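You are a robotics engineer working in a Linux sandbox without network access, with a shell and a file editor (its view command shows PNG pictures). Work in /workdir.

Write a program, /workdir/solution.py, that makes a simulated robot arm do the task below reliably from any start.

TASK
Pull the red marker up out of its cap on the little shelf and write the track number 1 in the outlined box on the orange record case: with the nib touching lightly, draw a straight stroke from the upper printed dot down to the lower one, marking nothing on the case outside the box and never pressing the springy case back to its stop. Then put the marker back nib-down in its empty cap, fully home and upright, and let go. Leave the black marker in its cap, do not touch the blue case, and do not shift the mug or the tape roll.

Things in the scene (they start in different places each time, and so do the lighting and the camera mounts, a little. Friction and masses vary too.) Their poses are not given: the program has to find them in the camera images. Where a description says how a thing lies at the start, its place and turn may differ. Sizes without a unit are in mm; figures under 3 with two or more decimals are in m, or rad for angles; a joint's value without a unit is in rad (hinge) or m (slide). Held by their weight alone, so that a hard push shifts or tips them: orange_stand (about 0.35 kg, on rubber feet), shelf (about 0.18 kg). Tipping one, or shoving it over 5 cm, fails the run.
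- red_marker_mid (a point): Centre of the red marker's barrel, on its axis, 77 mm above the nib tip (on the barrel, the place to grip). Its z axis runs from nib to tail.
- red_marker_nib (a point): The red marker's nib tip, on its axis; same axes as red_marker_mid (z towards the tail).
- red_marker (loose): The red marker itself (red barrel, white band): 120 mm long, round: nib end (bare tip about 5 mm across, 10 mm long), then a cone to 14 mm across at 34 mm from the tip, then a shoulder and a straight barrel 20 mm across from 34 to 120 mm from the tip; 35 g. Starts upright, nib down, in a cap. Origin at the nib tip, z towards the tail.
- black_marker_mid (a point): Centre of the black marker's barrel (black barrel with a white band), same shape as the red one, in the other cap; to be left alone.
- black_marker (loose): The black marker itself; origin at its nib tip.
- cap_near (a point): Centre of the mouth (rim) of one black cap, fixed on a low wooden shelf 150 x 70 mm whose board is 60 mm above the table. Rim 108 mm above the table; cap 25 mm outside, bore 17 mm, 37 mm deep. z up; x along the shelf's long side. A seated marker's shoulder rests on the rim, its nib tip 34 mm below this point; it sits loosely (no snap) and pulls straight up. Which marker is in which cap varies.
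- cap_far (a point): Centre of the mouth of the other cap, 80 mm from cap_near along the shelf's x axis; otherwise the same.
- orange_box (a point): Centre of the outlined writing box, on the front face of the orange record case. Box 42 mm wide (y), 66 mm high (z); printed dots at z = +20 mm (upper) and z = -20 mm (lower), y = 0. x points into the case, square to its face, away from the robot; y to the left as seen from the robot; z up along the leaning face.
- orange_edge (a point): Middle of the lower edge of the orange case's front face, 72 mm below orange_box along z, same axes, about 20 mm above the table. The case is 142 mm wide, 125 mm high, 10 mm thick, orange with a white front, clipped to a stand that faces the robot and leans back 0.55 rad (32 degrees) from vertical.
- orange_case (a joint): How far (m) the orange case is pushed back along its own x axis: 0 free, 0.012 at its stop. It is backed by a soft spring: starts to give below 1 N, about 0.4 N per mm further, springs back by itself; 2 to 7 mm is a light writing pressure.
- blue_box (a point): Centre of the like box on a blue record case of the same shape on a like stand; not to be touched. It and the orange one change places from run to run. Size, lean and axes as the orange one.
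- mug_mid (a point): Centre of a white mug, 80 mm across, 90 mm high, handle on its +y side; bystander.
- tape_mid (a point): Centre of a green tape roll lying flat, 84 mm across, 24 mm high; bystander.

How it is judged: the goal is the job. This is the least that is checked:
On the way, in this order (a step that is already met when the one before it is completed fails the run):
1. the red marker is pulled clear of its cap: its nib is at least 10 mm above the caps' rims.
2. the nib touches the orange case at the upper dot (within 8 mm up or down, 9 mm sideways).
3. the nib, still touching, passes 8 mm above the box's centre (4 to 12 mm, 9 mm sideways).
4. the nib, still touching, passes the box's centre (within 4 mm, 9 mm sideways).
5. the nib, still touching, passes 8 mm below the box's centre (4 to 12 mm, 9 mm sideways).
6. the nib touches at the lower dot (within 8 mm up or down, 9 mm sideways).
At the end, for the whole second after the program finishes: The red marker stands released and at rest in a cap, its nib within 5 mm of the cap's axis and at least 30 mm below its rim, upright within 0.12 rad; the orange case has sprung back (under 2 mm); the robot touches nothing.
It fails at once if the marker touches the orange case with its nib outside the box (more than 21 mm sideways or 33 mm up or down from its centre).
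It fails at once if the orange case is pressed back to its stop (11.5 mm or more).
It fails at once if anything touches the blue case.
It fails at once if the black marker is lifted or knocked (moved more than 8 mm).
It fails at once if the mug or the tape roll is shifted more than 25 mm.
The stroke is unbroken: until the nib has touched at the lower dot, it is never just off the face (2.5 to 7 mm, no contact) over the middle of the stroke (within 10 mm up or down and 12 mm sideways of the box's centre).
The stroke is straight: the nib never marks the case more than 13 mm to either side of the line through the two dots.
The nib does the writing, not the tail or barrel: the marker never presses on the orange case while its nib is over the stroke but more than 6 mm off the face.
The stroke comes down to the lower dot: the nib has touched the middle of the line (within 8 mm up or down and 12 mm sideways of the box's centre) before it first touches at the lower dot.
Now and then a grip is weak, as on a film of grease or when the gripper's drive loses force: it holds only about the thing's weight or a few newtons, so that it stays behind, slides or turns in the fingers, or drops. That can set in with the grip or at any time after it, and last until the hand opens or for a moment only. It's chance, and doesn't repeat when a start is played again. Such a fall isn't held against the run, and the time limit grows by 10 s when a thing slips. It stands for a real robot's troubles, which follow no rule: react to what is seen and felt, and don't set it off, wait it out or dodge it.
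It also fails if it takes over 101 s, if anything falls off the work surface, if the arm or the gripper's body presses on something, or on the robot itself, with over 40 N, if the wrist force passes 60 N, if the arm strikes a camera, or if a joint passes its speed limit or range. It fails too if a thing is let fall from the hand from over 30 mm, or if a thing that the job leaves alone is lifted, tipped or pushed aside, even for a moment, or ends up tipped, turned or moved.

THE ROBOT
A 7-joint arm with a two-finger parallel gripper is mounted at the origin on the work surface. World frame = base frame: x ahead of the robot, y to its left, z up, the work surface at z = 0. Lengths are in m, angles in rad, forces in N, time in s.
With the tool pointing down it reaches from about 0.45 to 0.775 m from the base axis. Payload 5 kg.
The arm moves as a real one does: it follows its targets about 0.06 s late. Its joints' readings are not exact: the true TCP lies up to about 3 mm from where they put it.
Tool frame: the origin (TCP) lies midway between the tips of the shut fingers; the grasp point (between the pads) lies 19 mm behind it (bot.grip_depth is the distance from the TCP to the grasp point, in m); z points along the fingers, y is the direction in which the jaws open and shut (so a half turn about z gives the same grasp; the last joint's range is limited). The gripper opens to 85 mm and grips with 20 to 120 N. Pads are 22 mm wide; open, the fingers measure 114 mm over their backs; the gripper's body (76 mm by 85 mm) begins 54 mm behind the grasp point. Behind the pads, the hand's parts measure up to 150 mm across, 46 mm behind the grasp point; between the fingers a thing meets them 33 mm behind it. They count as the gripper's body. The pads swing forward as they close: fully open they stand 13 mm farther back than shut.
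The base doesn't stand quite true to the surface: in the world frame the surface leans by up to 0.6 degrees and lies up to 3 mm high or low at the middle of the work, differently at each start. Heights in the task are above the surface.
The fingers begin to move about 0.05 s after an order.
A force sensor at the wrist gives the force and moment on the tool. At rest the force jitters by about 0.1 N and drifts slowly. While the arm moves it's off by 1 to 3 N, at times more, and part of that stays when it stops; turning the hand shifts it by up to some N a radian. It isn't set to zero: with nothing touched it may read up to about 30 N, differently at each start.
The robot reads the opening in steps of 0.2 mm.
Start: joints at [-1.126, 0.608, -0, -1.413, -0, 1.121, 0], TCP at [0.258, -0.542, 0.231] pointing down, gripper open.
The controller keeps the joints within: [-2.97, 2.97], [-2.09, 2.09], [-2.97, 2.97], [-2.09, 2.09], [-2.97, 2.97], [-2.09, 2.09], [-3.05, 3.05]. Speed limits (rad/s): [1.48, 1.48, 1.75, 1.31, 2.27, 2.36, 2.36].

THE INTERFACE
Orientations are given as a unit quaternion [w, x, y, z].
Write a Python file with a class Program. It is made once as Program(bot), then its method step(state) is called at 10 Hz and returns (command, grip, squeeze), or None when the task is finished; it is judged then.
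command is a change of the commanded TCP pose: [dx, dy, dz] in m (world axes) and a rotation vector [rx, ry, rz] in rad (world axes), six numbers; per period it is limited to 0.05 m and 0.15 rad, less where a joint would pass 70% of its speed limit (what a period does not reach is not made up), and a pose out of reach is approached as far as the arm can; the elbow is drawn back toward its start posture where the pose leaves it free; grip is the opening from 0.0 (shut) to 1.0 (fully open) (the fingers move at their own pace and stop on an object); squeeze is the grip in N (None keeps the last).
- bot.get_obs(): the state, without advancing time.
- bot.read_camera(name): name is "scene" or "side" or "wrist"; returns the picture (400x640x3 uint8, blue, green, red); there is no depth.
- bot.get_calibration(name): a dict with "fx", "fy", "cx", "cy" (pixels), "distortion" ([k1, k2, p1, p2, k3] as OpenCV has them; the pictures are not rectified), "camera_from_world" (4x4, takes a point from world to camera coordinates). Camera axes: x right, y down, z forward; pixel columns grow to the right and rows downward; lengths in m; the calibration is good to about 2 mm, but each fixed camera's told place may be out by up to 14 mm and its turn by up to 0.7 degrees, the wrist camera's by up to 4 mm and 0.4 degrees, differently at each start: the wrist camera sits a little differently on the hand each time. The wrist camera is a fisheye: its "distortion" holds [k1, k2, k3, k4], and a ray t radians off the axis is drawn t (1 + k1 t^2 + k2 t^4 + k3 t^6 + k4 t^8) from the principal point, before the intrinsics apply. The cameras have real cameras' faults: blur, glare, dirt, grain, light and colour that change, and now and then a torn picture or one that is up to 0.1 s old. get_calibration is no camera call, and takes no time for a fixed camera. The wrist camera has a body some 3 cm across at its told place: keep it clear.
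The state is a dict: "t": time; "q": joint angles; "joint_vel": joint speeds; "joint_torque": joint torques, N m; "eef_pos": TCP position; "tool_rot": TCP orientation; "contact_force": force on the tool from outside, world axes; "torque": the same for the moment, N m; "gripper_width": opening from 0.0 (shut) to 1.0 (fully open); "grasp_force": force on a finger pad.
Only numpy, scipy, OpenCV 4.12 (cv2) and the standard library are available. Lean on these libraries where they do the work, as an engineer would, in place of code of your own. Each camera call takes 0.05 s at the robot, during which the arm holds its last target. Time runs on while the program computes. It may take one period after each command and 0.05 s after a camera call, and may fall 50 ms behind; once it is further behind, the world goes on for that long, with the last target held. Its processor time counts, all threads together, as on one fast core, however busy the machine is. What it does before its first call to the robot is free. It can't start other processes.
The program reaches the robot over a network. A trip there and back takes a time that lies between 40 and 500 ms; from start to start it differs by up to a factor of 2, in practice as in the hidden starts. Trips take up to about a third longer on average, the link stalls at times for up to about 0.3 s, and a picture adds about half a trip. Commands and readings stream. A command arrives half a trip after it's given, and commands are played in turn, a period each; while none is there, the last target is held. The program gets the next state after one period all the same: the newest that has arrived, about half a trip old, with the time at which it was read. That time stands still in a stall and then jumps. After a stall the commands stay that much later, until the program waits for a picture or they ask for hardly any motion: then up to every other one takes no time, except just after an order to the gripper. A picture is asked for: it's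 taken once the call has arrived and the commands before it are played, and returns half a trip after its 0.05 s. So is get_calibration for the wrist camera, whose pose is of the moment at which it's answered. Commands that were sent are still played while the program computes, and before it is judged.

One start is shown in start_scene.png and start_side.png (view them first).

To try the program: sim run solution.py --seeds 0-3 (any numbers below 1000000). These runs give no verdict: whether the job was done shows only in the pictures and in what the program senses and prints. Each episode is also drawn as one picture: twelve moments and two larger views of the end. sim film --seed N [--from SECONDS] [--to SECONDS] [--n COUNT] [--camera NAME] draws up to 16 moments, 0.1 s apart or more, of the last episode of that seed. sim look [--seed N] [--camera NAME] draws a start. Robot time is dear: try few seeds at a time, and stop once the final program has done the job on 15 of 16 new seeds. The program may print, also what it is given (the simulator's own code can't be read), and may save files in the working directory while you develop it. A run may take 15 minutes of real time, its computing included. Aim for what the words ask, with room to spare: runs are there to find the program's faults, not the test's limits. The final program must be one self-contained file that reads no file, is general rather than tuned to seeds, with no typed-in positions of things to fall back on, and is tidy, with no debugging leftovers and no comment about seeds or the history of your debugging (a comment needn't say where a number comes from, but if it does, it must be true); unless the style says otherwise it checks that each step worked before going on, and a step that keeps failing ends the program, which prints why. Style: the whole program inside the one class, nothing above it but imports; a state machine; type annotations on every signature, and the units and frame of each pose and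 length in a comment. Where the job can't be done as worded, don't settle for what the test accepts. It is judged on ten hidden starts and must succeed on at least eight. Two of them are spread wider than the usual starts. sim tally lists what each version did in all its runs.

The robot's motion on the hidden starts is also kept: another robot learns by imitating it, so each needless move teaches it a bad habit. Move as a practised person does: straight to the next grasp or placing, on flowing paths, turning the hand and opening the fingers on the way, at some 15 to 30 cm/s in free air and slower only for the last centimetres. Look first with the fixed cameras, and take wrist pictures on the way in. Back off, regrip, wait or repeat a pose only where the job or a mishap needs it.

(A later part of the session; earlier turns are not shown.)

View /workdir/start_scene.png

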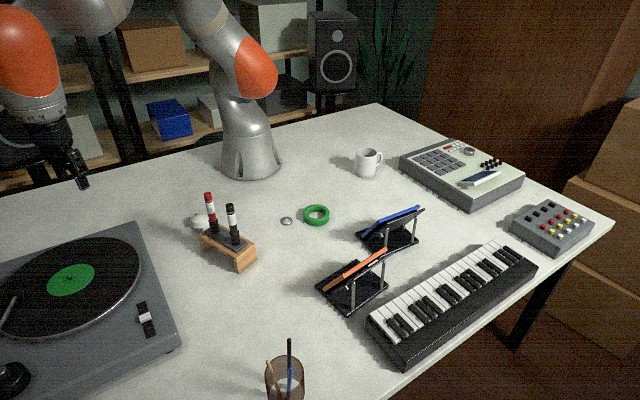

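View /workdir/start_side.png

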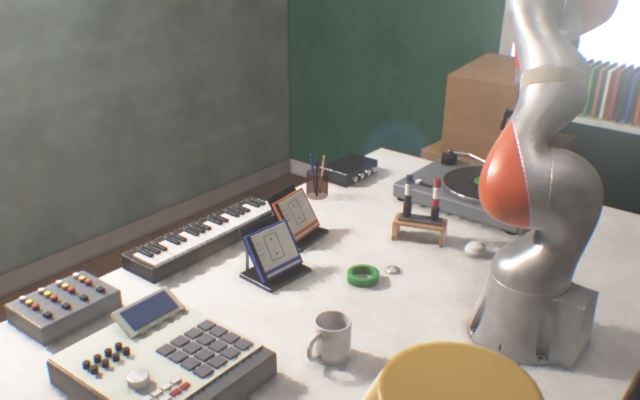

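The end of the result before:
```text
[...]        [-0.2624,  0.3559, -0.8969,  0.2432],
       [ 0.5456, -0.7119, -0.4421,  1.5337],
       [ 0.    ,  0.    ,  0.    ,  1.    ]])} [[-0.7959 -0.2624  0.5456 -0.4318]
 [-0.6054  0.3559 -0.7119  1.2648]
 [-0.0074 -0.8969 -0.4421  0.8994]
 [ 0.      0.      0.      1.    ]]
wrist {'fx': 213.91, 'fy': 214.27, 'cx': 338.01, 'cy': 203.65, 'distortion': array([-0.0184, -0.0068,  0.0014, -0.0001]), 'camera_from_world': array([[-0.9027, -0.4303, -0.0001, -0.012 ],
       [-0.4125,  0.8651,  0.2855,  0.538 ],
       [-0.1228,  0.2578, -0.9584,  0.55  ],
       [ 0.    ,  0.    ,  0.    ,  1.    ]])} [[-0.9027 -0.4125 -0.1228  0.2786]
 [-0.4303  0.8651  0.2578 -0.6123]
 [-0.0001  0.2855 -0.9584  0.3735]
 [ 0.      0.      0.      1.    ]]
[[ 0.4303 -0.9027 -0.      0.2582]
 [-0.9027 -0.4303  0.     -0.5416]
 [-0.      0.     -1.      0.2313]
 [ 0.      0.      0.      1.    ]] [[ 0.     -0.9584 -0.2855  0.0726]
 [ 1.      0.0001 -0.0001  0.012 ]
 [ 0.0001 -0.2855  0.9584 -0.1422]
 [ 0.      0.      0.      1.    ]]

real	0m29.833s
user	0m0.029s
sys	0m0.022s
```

```bash
cd /workdir; cat > v.py <<'E'
import pickle,glob,numpy as np,cv2
from scipy.spatial.transform import Rotation as R
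np.set_printoptions(precision=4,suppress=True)
Ds=[pickle.load(open(f,'rb')) for f in sorted(glob.glob('d/p_*'))]
for n,(x0,y0,x1,y1) in dict(side=(190,130,510,320),scene=(150,150,470,340)).items():
    t=[cv2.resize(D[n][0][y0:y1,x0:x1],None,fx=2,fy=2,interpolation=cv2.INTER_CUBIC) for D in Ds]
    cv2.imwrite('m_%s.png'%n,np.vstack([np.hstack(t[i:i+3]) for i in range(0,12,3)]))
for D in Ds:
  T=np.eye(4);T[:3,:3]=R.from_quat(D['st']['tool_rot'],scalar_first=True).as_matrix();T[:3,3]=D['st']['eef_pos']
  print((np.linalg.inv(T)@np.linalg.inv(D['wrist'][1]['camera_from_world']))[:3].ravel())
E
python3 v.py
```

View /workdir/m_side.png

View /workdir/m_scene.png

```text
[ 0.0001 -0.9584 -0.2855  0.0726  1.      0.0001 -0.0001  0.012   0.0001
 -0.2855  0.9584 -0.1422]
[ 0.     -0.9584 -0.2855  0.0726  1.      0.0001 -0.0001  0.012   0.0001
 -0.2855  0.9584 -0.1422]
[ 0.0001 -0.9584 -0.2855  0.0726  1.      0.0001 -0.0001  0.012   0.0001
 -0.2855  0.9584 -0.1422]
[ 0.0001 -0.9584 -0.2855  0.0726  1.      0.0001 -0.0001  0.012   0.0001
 -0.2855  0.9584 -0.1422]
[ 0.     -0.9584 -0.2855  0.0726  1.      0.0001 -0.0001  0.012   0.0001
 -0.2855  0.9584 -0.1422]
[ 0.     -0.9584 -0.2855  0.0726  1.      0.0001 -0.0001  0.012   0.0001
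 -0.2855  0.9584 -0.1422]
[ 0.0001 -0.9584 -0.2855  0.0726  1.      0.0001 -0.0001  0.012   0.0001
 -0.2855  0.9584 -0.1422]
[ 0.0001 -0.9584 -0.2855  0.0726  1.      0.0001 -0.0001  0.012   0.0001
 -0.2855  0.9584 -0.1422]
[ 0.     -0.9584 -0.2855  0.0726  1.      0.0001 -0.0001  0.012   0.0001
 -0.2855  0.9584 -0.1422]
[ 0.0001 -0.9584 -0.2855  0.0726  1.      0.0001 -0.0001  0.012   0.0001
 -0.2855  0.9584 -0.1422]
[ 0.0001 -0.9584 -0.2855  0.0726  1.      0.0001 -0.0001  0.012   0.0001
 -0.2855  0.9584 -0.1422]
[ 0.0001 -0.9584 -0.2855  0.0727  1.      0.0001 -0.0001  0.012   0.0001
 -0.2855  0.9584 -0.1422]
```

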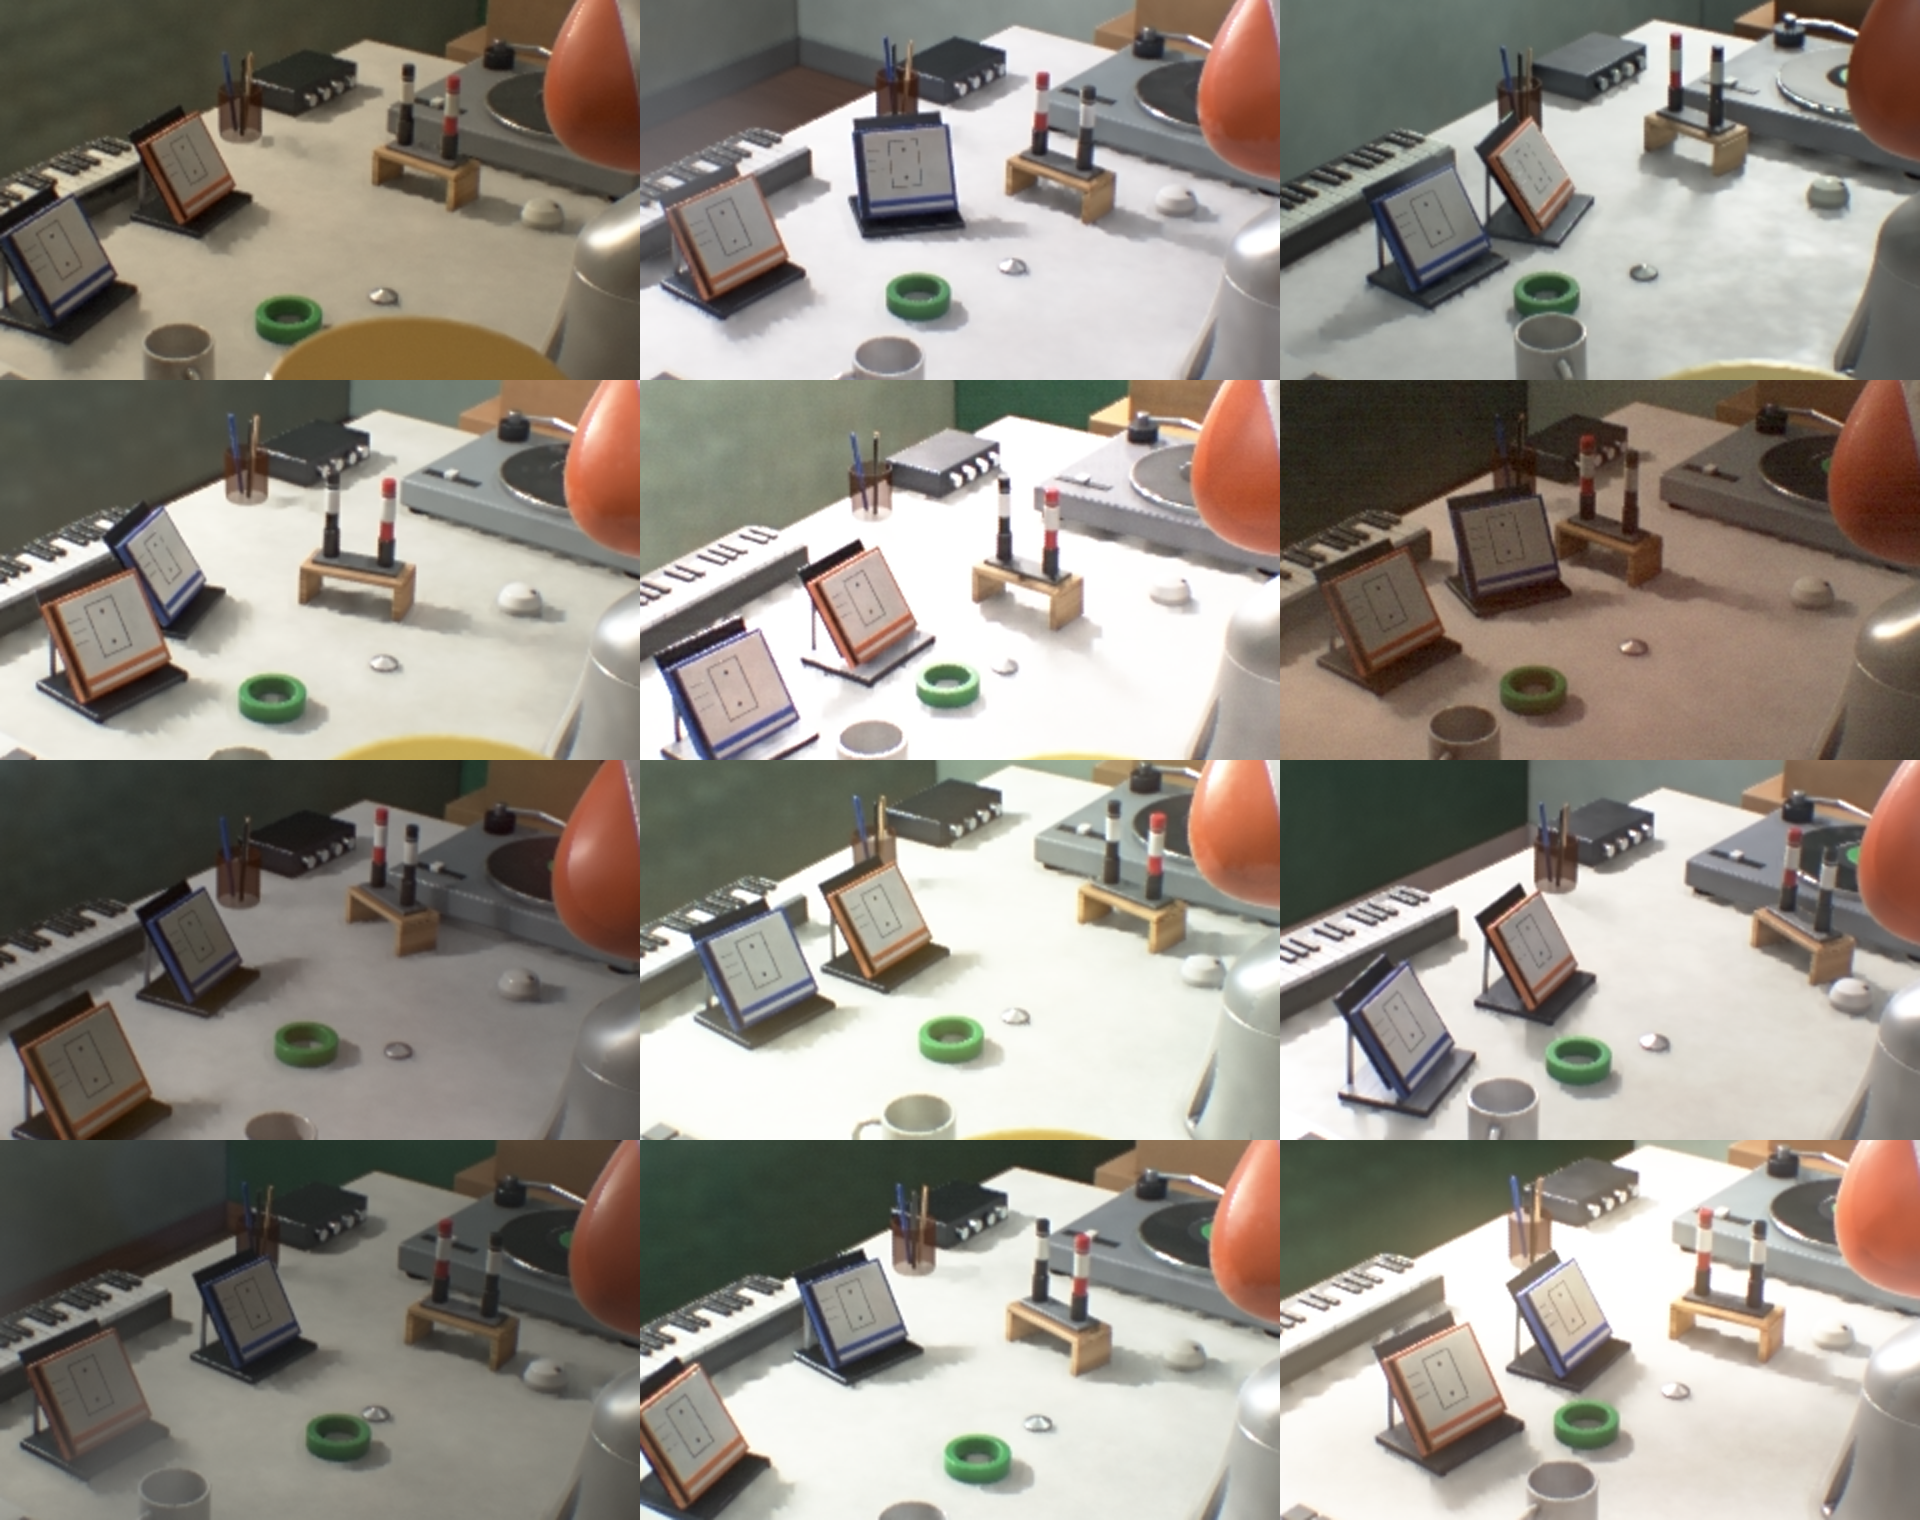

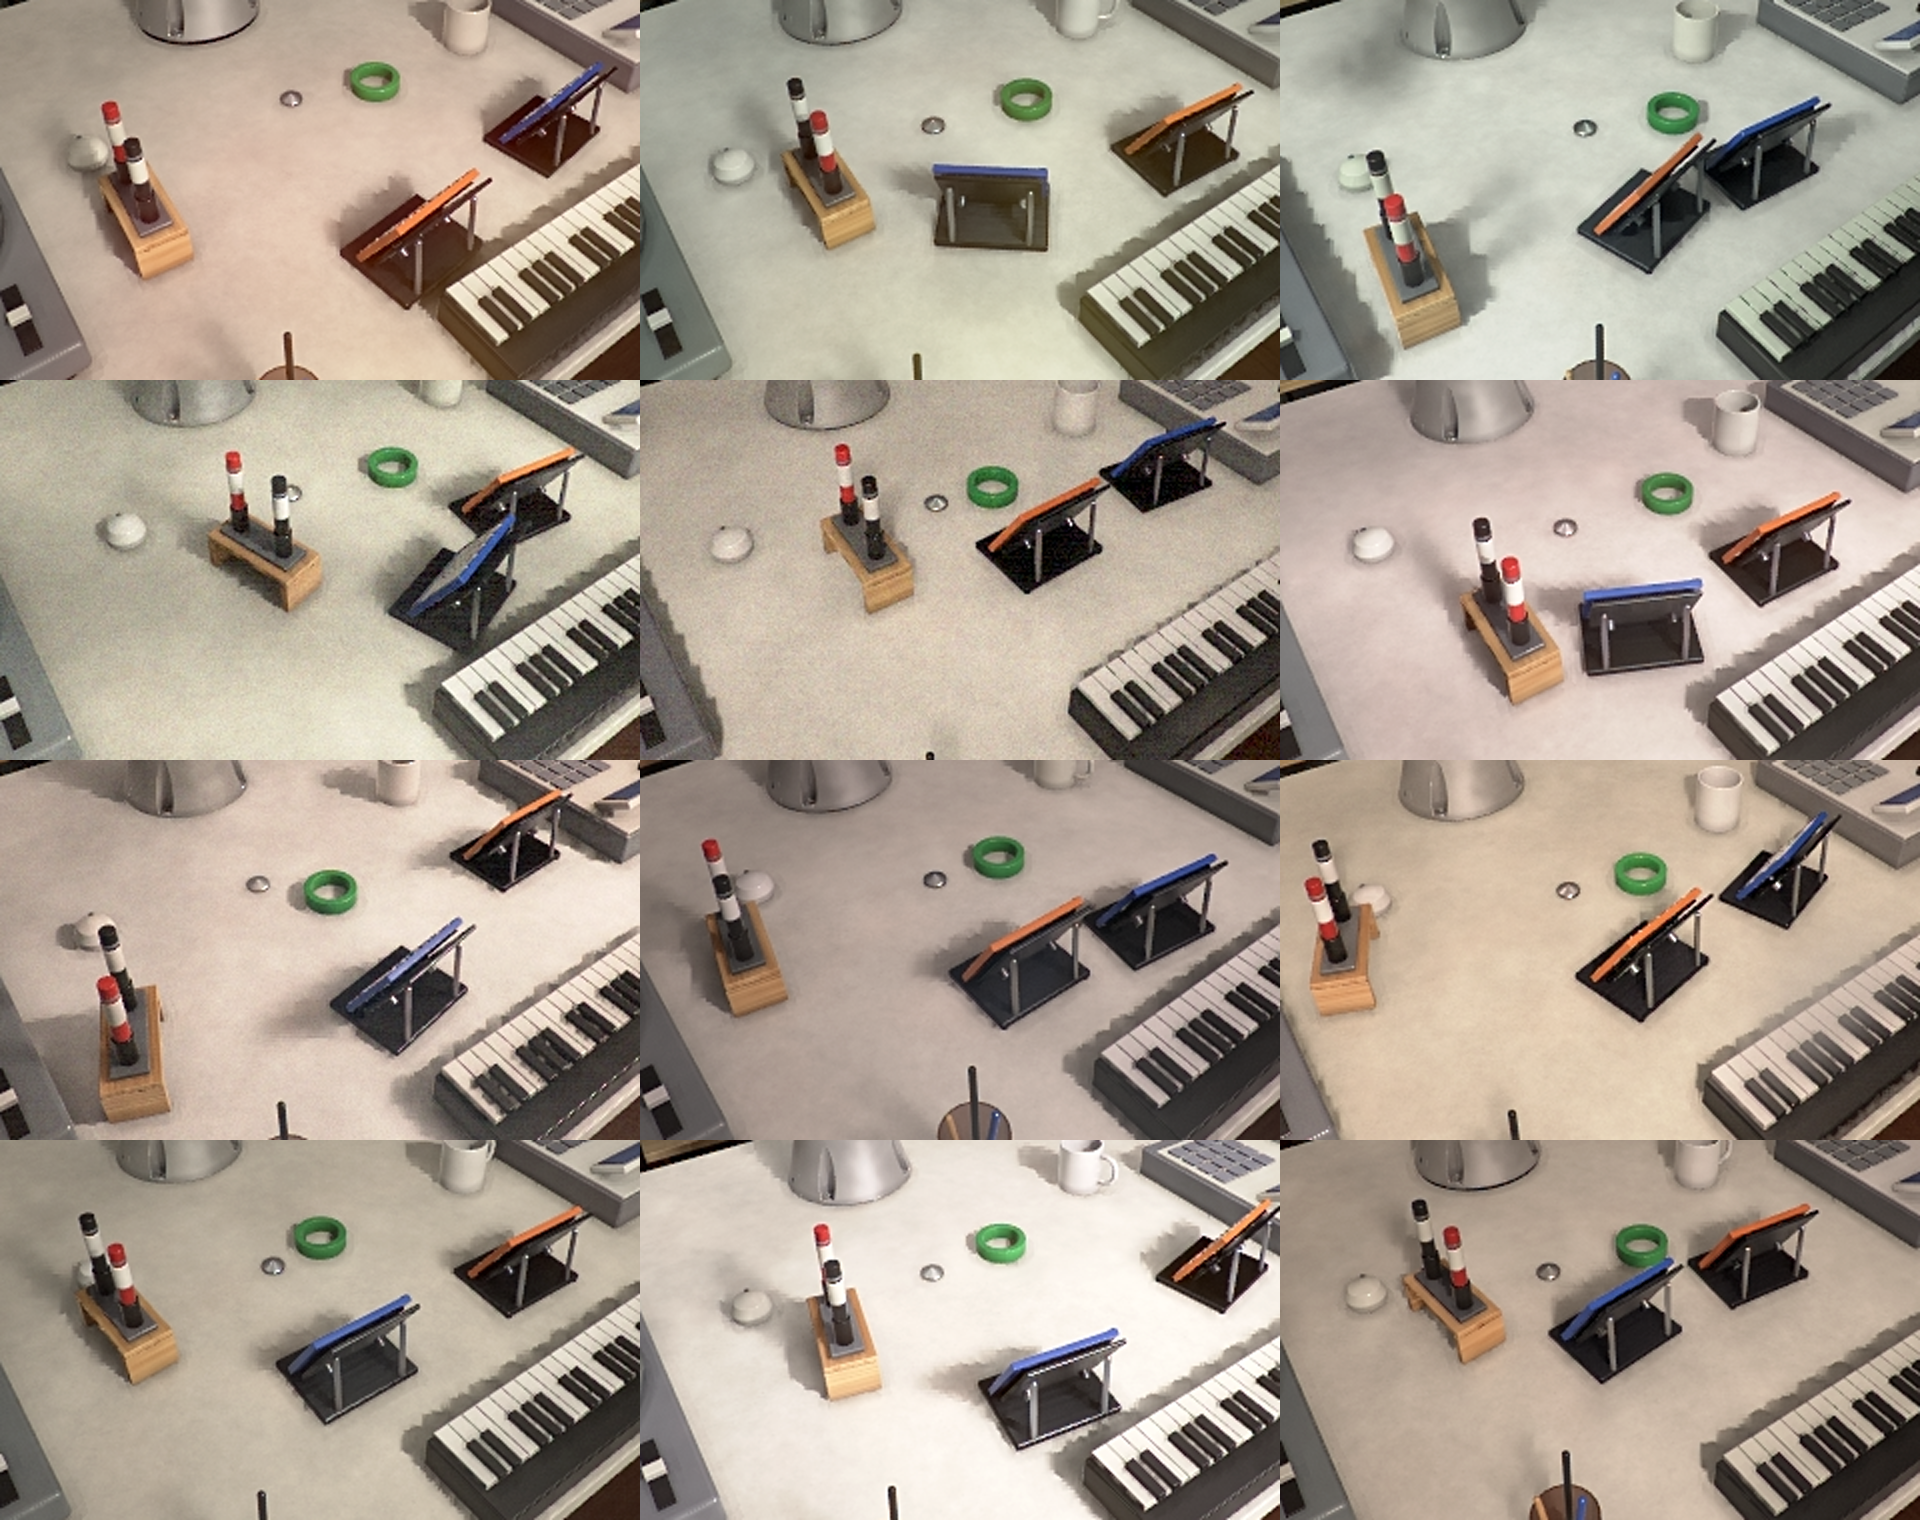

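```bash
cd /workdir; cat > v2.py <<'E'
import pickle,glob,numpy as np,cv2
Ds=[pickle.load(open(f,'rb')) for f in sorted(glob.glob('d/p_*'))]
def proj(c,P):
    T=c['camera_from_world'];K=np.array([[c['fx'],0,c['cx']],[0,c['fy'],c['cy']],[0,0,1]])
    return cv2.projectPoints(P@T[:3,:3].T+T[:3,3],np.zeros(3),np.zeros(3),K,c['distortion'])[0][:,0]
G=np.array([[x,y,0] for x in np.linspace(.3,.7,20) for y in np.linspace(-.3,.3,20)])
rows=[]
for n,(x0,y0,x1,y1) in dict(side=(180,130,500,320),scene=(150,150,470,340)).items():
    t=[]
    for D in Ds:
        im,c=D[n];uv=proj(c,G).astype(int);w=np.percentile(im[uv[:,1].clip(0,399),uv[:,0]],60,axis=0)
        I=cv2.GaussianBlur(im.astype(np.float32),(0,0),.7)/w
        b,g,r=I.transpose(2,0,1);sat=(r-np.minimum(g,b))/(r+.1);h=(g-b)/np.maximum(r-b,.02)
        s=np.clip((sat-.15)/.2,0,1)
        o=np.dstack([s*(h>.48),s*(h>.15)*(h<=.48),s*(h<=.15)])*255
        t.append(o[y0:y1,x0:x1])
    rows+=[np.hstack(t[i:i+4]) for i in range(0,12,4)]
cv2.imwrite('m.png',cv2.resize(np.vstack(rows),None,fx=1.5,fy=1.5,interpolation=0))
t=[cv2.resize((255*(D['wrist'][0][210:350,170:490]/255.)**.6).astype(np.uint8),None,fx=2,fy=2,interpolation=2) for D in Ds]
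cv2.imwrite('m2.png',np.vstack([np.hstack(t[i:i+3]) for i in range(0,12,3)]))
E
python3 v2.py
```

View /workdir/m.png

View /workdir/m2.png

```text
[ WARN:0@0.613] global loadsave.cpp:1063 imwrite_ Unsupported depth image for selected encoder is fallbacked to CV_8U.
```

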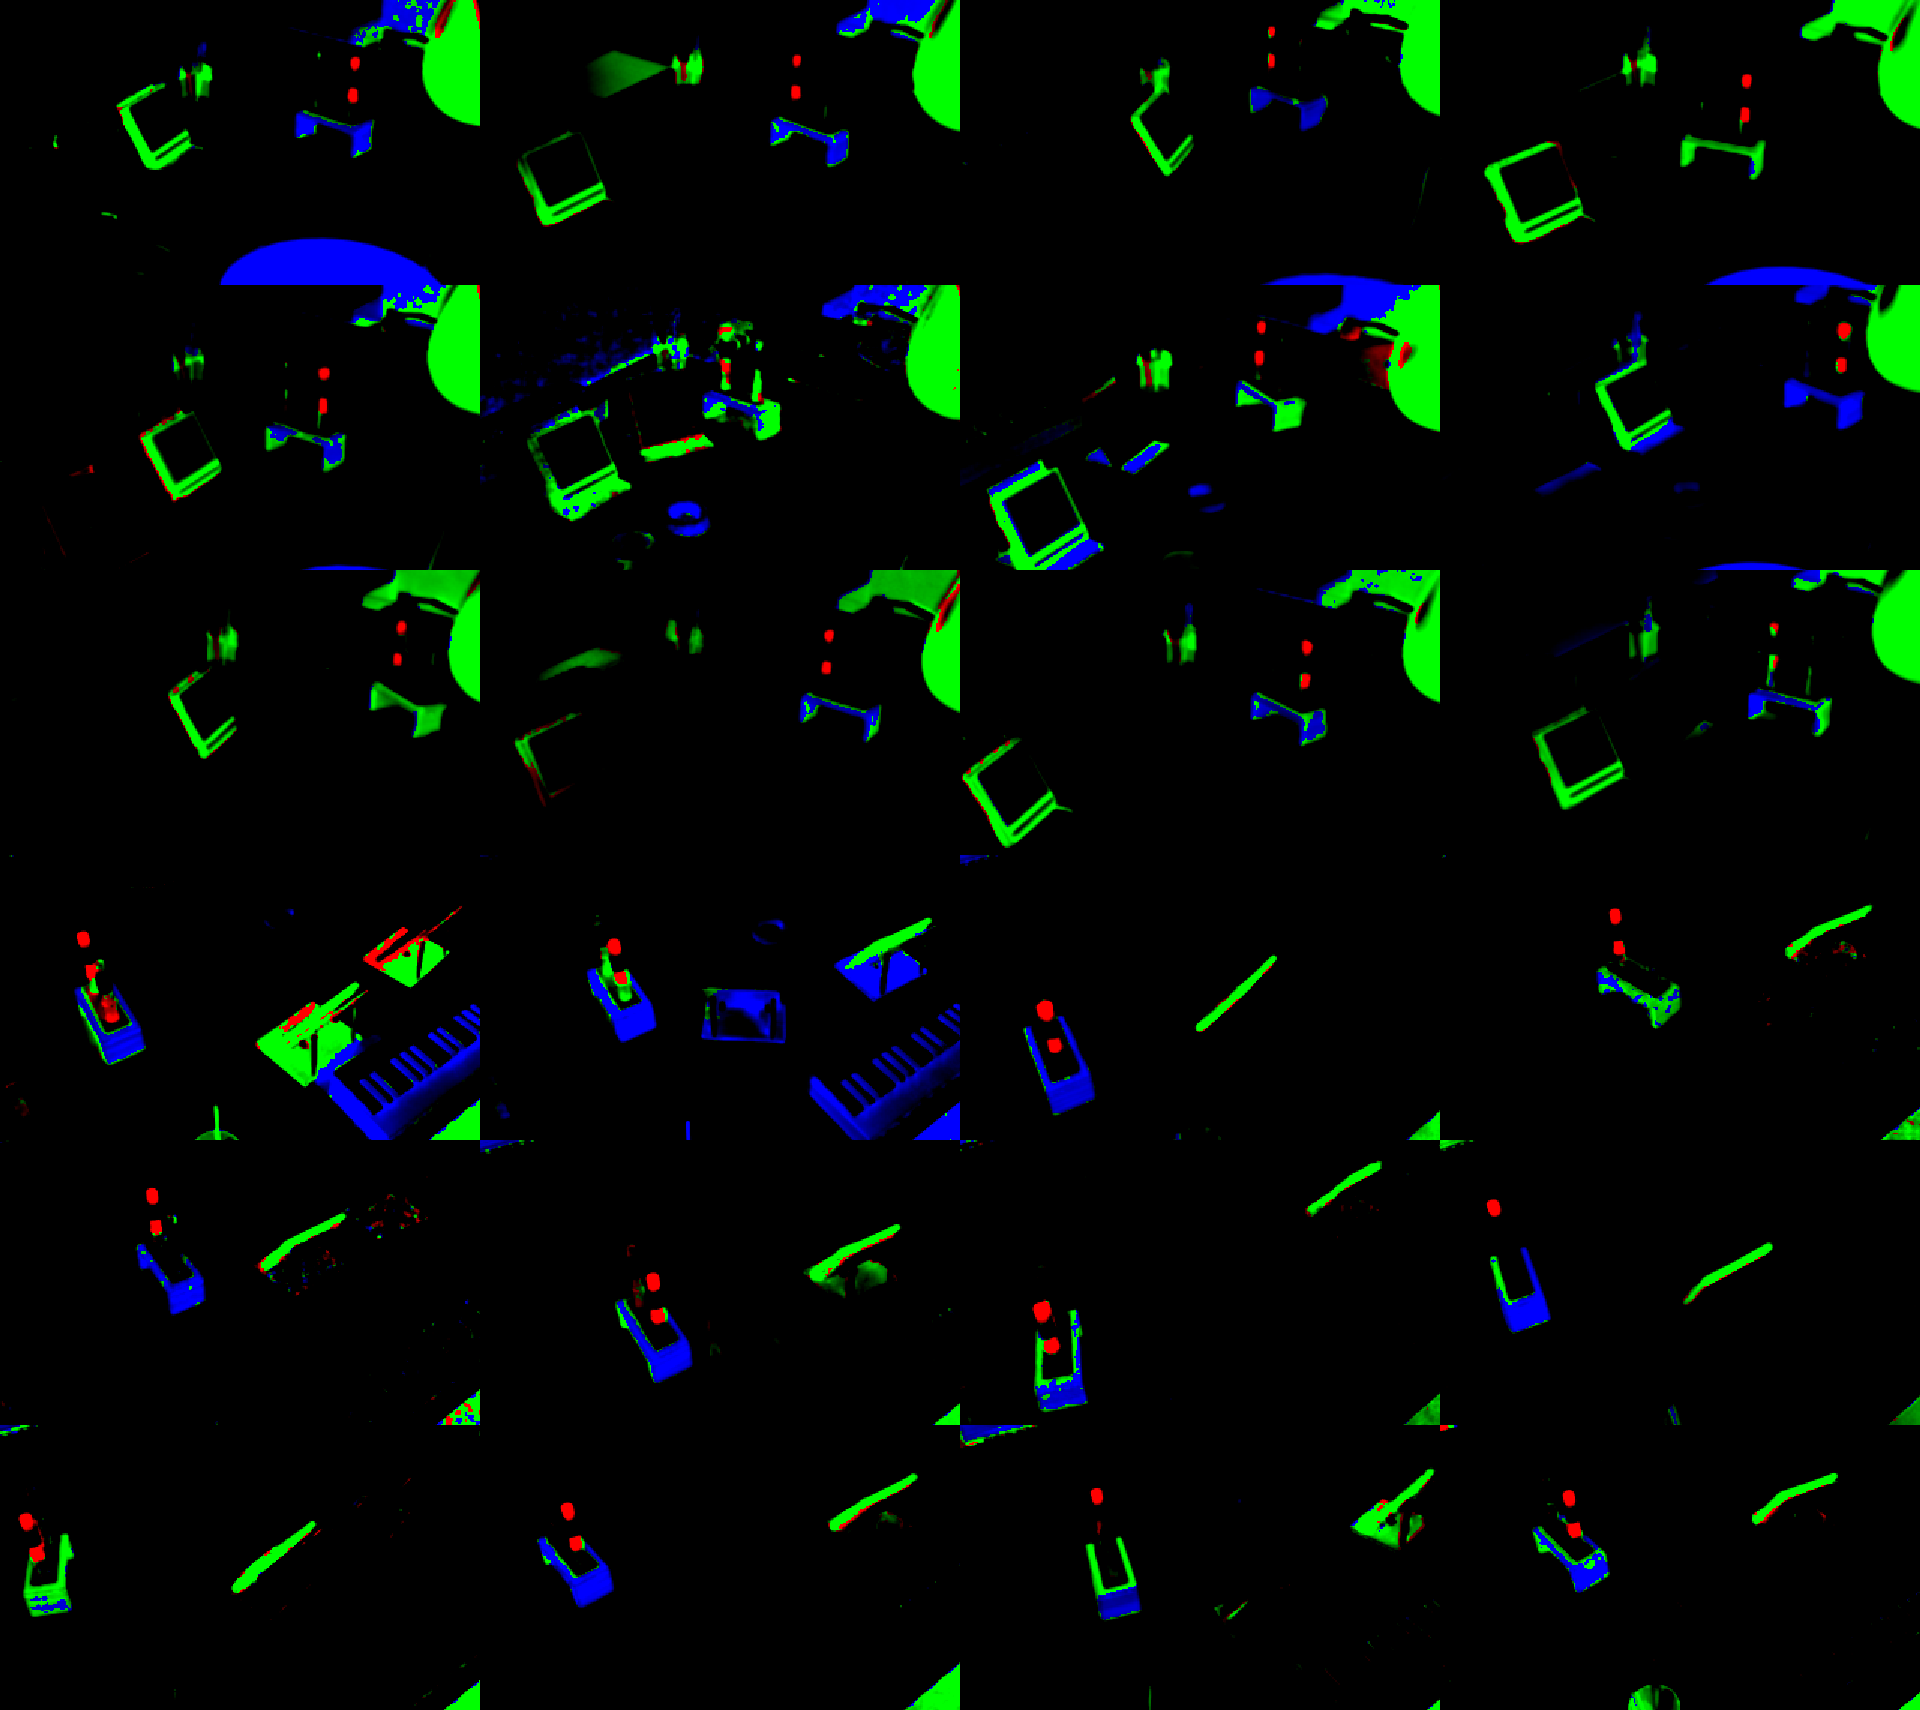

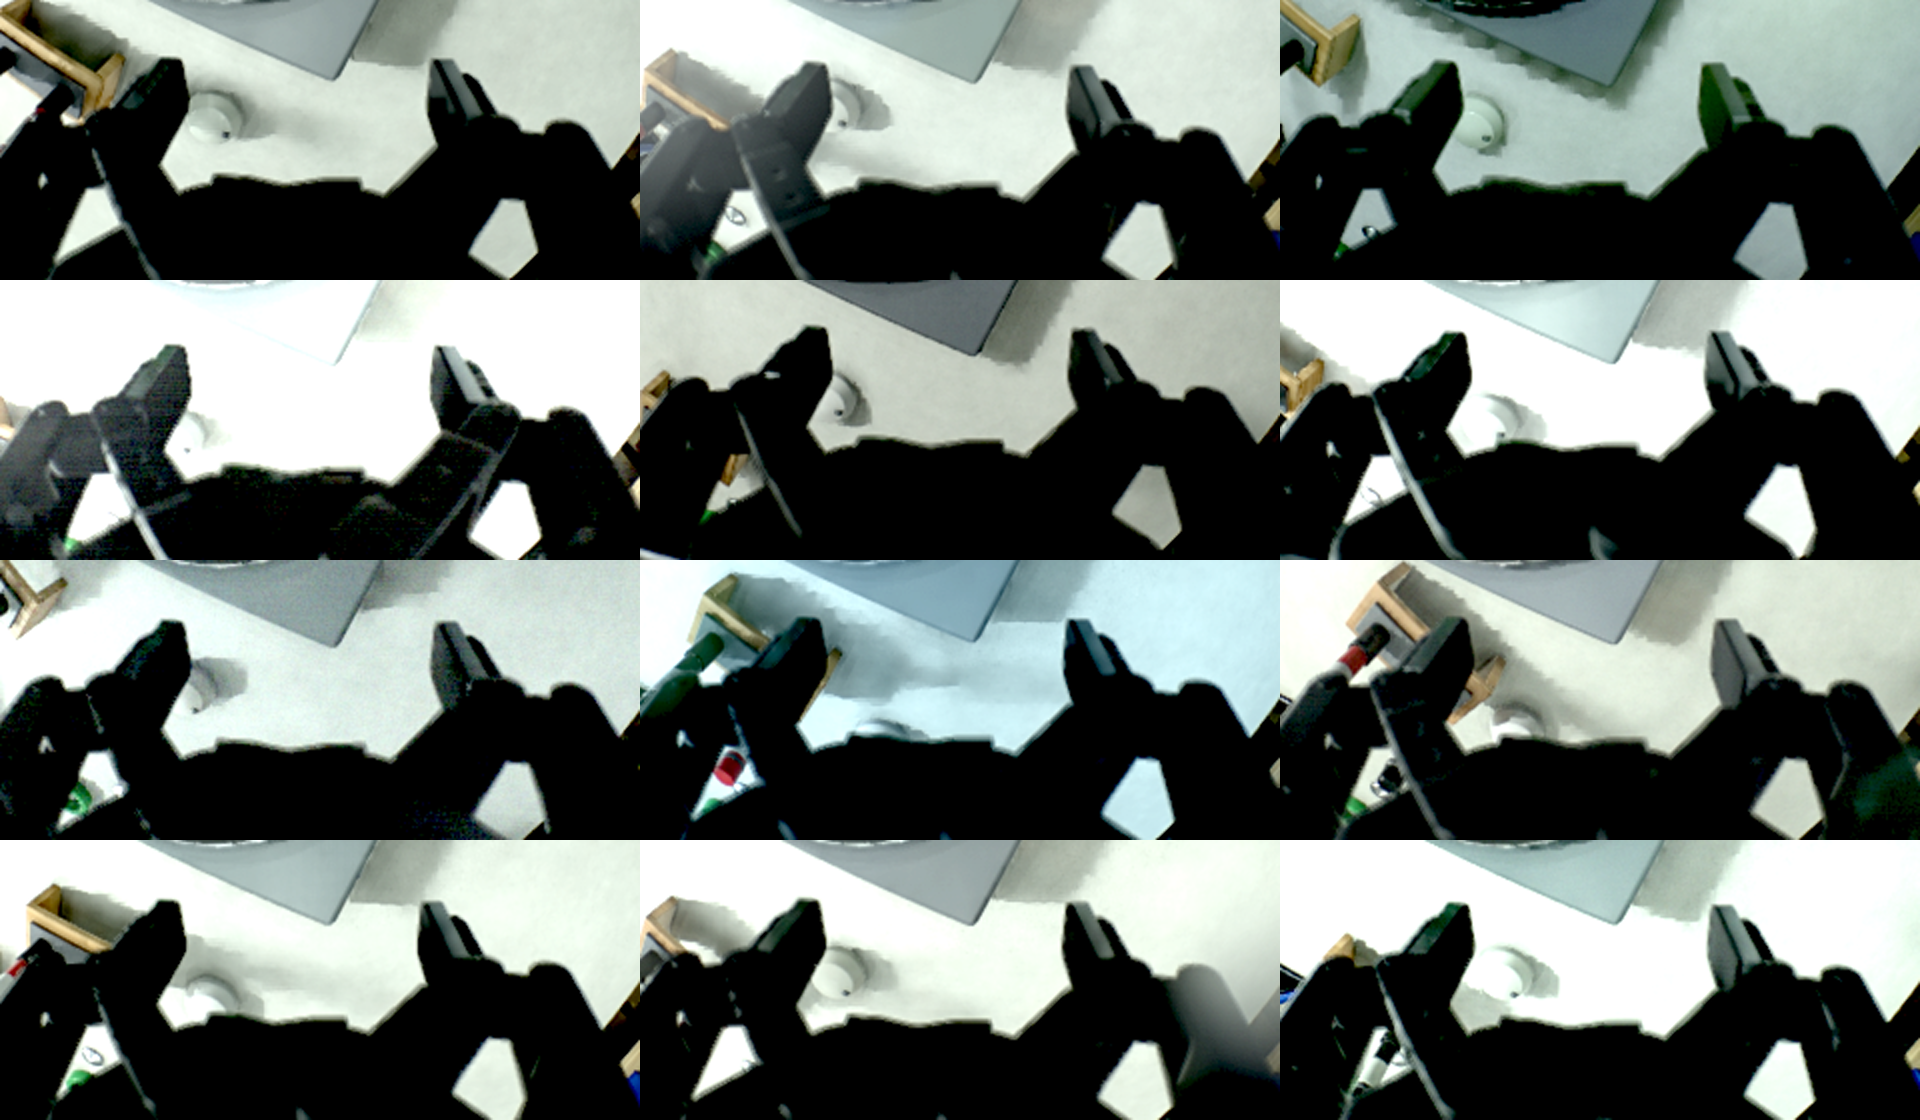

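```bash
cd /workdir; cat > base.py <<'E'
from typing import Any, Generator, Optional
import cv2
import numpy as np
from scipy import ndimage
from scipy.optimize import least_squares
from scipy.spatial.transform import Rotation, Slerp

class Program:
    LEAN=0.55
    class View:
        def __init__(self, image, cal, pose, fisheye):
            self.K=np.array([[cal['fx'],0,cal['cx']],[0,cal['fy'],cal['cy']],[0,0,1]])
            self.D=np.asarray(cal['distortion'],float); self.pose=pose; self.fisheye=fisheye
            self.image=image.astype(np.float32)
            x,y=np.meshgrid(np.linspace(.3,.7,25),np.linspace(-.35,.35,25))
            uv=self.project(np.stack([x,y,0*x],-1)).reshape(-1,2).astype(int)
            uv=uv[(uv>=0).all(1)&(uv<[640,400]).all(1)]
            px=self.image[uv[:,1],uv[:,0]]; px=px[np.argsort(px.sum(1))]
            self.image/=np.maximum(np.median(px[int(.6*len(px)):int(.9*len(px))],0),10)
        def project(self,P):
            c=(P.reshape(-1,3)-self.pose[:3,3])@self.pose[:3,:3]
            c[:,2]=np.maximum(c[:,2],1e-3)
            f=cv2.fisheye.projectPoints if self.fisheye else cv2.projectPoints
            return f(c[:,None],np.zeros(3),np.zeros(3),self.K,self.D)[0].reshape(P.shape[:-1]+(2,))
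        def red(self):
            b,g,r=cv2.split(self.image); return np.maximum(r-g-1.5*np.maximum(g-b,0),0)
        def orange(self):
            b,g,r=cv2.split(self.image); return np.maximum(r-g-.4*np.abs(g-b),0)
    CELL=.004; AREA=((.25,.95),(-.6,.6))
    def plan_view(self,view,feat,z):
        (x0,x1),(y0,y1)=self.AREA; n=(round((y1-y0)/self.CELL),round((x1-x0)/self.CELL))
        st=5*self.CELL
        x,y=np.meshgrid(np.arange(x0+2*self.CELL,x1,st),np.arange(y0+2*self.CELL,y1,st),indexing='ij')
        uv=cv2.resize(view.project(np.stack([x,y,0*x+z],-1)).clip(-1e3,2e3).astype(np.float32),n)
        return cv2.remap(feat,uv,None,cv2.INTER_LINEAR)
    def agree(self,views,scores,z):
        tot=np.maximum(scores[0],0)*np.maximum(ndimage.maximum_filter(scores[1],(1,33,33)),0)
        k,i,j=np.unravel_index(tot.argmax(),tot.shape)
        i0,j0=max(i-16,0),max(j-16,0); w=scores[1][k,i0:i+17,j0:j+17]
        a,b=np.unravel_index(w.argmax(),w.shape)
        A=np.zeros((3,3));B=np.zeros(3)
        for v,c in zip(views,((i,j),(i0+a,j0+b))):
            p=np.array([self.AREA[0][0]+c[0]*self.CELL,self.AREA[1][0]+c[1]*self.CELL,z])
            d=p-v.pose[:3,3];M=(np.eye(3)-np.outer(d,d)/(d@d))/np.linalg.norm(d)
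            A+=M;B+=M@(p-[0,0,z])
        return np.append(np.linalg.solve(A[:2,:2],B[:2]),z),k,float(np.sqrt(tot.max()))
    def find_marker(self,views):
        sc=[]
        for v,low in zip(views,(0.3,1.)):
            f=v.red();f=cv2.GaussianBlur(f,(0,0),1.5)-cv2.GaussianBlur(f,(0,0),5)
            sc.append(((self.plan_view(v,f,.186)+low*self.plan_view(v,f,.121))/(1+low))[None])
        return self.agree(views,sc,.186)
    def case_axes(self,yaw):
        return Rotation.from_euler('ZY',[yaw,self.LEAN]).as_matrix()
    def find_case(self,views):
        yaws=np.arange(-1.3,1.31,.07);sc=[]
        top=[(.005,y,.053) for y in np.linspace(-.066,.066,12)]
        side=lambda s:[(.005,s*.071,z) for z in np.linspace(-.066,.042,9)]
        foot=[(0,y,z) for y in np.linspace(-.06,.06,6) for z in (-.07,-.052)]
        ref=np.array([.005,0,.053]);h=.0814+(self.case_axes(0)@ref)[2]
        for v,pts in zip(views,(top+side(-1),top+side(1)+foot)):
            f=v.orange();f=cv2.GaussianBlur(f,(0,0),1.2)-cv2.GaussianBlur(f,(0,0),6)
            f=np.sign(f)*np.sqrt(np.abs(f))
            pts=np.array(pts)-ref;zs=np.round(h+pts@self.case_axes(0)[2],4)
            L={z:np.pad(self.plan_view(v,f,z),30) for z in set(zs)}
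            n,m=np.array(L[zs[0]].shape)-60
            S=np.zeros((len(yaws),n,m),np.float32)
            for k,yaw in enumerate(yaws):
                for (i,j,_),z in zip(np.round(pts@self.case_axes(yaw).T/self.CELL).astype(int)+30,zs):
                    S[k]+=L[z][i:i+n,j:j+m]
            sc.append(S/len(pts))
        p,k,s=self.agree(views,sc,h)
        return p-self.case_axes(yaws[k])@ref,yaws[k],s
E
cat > t1.py <<'E'
from base import *
import pickle,glob,time
np.set_printoptions(precision=3,suppress=True)
P=Program();T=[]
for f in sorted(glob.glob('d/p_*')):
    D=pickle.load(open(f,'rb'));t=time.process_time()
    V=[P.View(D[n][0],D[n][1],np.linalg.inv(D[n][1]['camera_from_world']),False) for n in('scene','side')]
    m,_,s=P.find_marker(V);c,yaw,s2=P.find_case(V)
    print(m,round(np.hypot(*m[:2]),3),round(s,2),c,np.array([np.hypot(*c[:2]),yaw,yaw-np.arctan2(c[1],c[0]),s2,time.process_time()-t]))
    for v,n in zip(V,('scene','side')):
        im=D[n][0].copy()
        q=v.project(np.array([[0,-.071,-.072],[0,.071,-.072],[0,.071,.053],[0,-.071,.053]])@P.case_axes(yaw).T+c)
        cv2.polylines(im,[q.round().astype(np.int32)],True,(0,255,0));cv2.circle(im,tuple(v.project(m).round().astype(int).tolist()),4,(255,255,0))
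        T.append(im[130:330,160:480])
cv2.imwrite('m.png',np.vstack([np.hstack(T[i:i+6]) for i in range(0,24,6)]))
E
python3 t1.py
```

View /workdir/m.png

```text
[ 0.448 -0.314  0.186] 0.548 0.25 [ 0.72  -0.048  0.081] [0.722 0.17  0.237 0.271 0.234]
[ 0.516 -0.241  0.186] 0.57 0.24 [0.68  0.232 0.081] [ 0.718 -0.04  -0.369  0.278  0.18 ]
[ 0.59  -0.355  0.186] 0.688 0.22 [ 0.621 -0.038  0.081] [0.622 0.31  0.37  0.315 0.179]
[ 0.442 -0.131  0.186] 0.462 0.28 [0.595 0.264 0.081] [ 0.651 -0.11  -0.528  0.294  0.177]
[ 0.433 -0.173  0.186] 0.466 0.29 [0.578 0.059 0.081] [ 0.581  0.03  -0.072  0.333  0.177]
[ 0.614 -0.216  0.186] 0.651 0.22 [0.645 0.183 0.081] [ 0.67  -0.11  -0.387  0.28   0.169]
[ 0.605 -0.362  0.186] 0.705 0.25 [0.542 0.327 0.081] [ 0.633  0.1   -0.443  0.278  0.167]
[ 0.351 -0.311  0.186] 0.469 0.25 [ 0.628 -0.035  0.081] [0.629 0.03  0.085 0.29  0.164]
[ 0.404 -0.351  0.186] 0.535 0.2 [0.596 0.004 0.081] [0.596 0.17  0.163 0.305 0.153]
[ 0.461 -0.269  0.186] 0.534 0.24 [0.65  0.261 0.081] [ 0.7   -0.04  -0.421  0.281  0.174]
[ 0.433 -0.222  0.186] 0.487 0.24 [0.654 0.309 0.081] [ 0.723  0.17  -0.272  0.292  0.183]
[ 0.451 -0.231  0.186] 0.506 0.22 [0.557 0.193 0.081] [ 0.59  -0.11  -0.443  0.313  0.199]
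```

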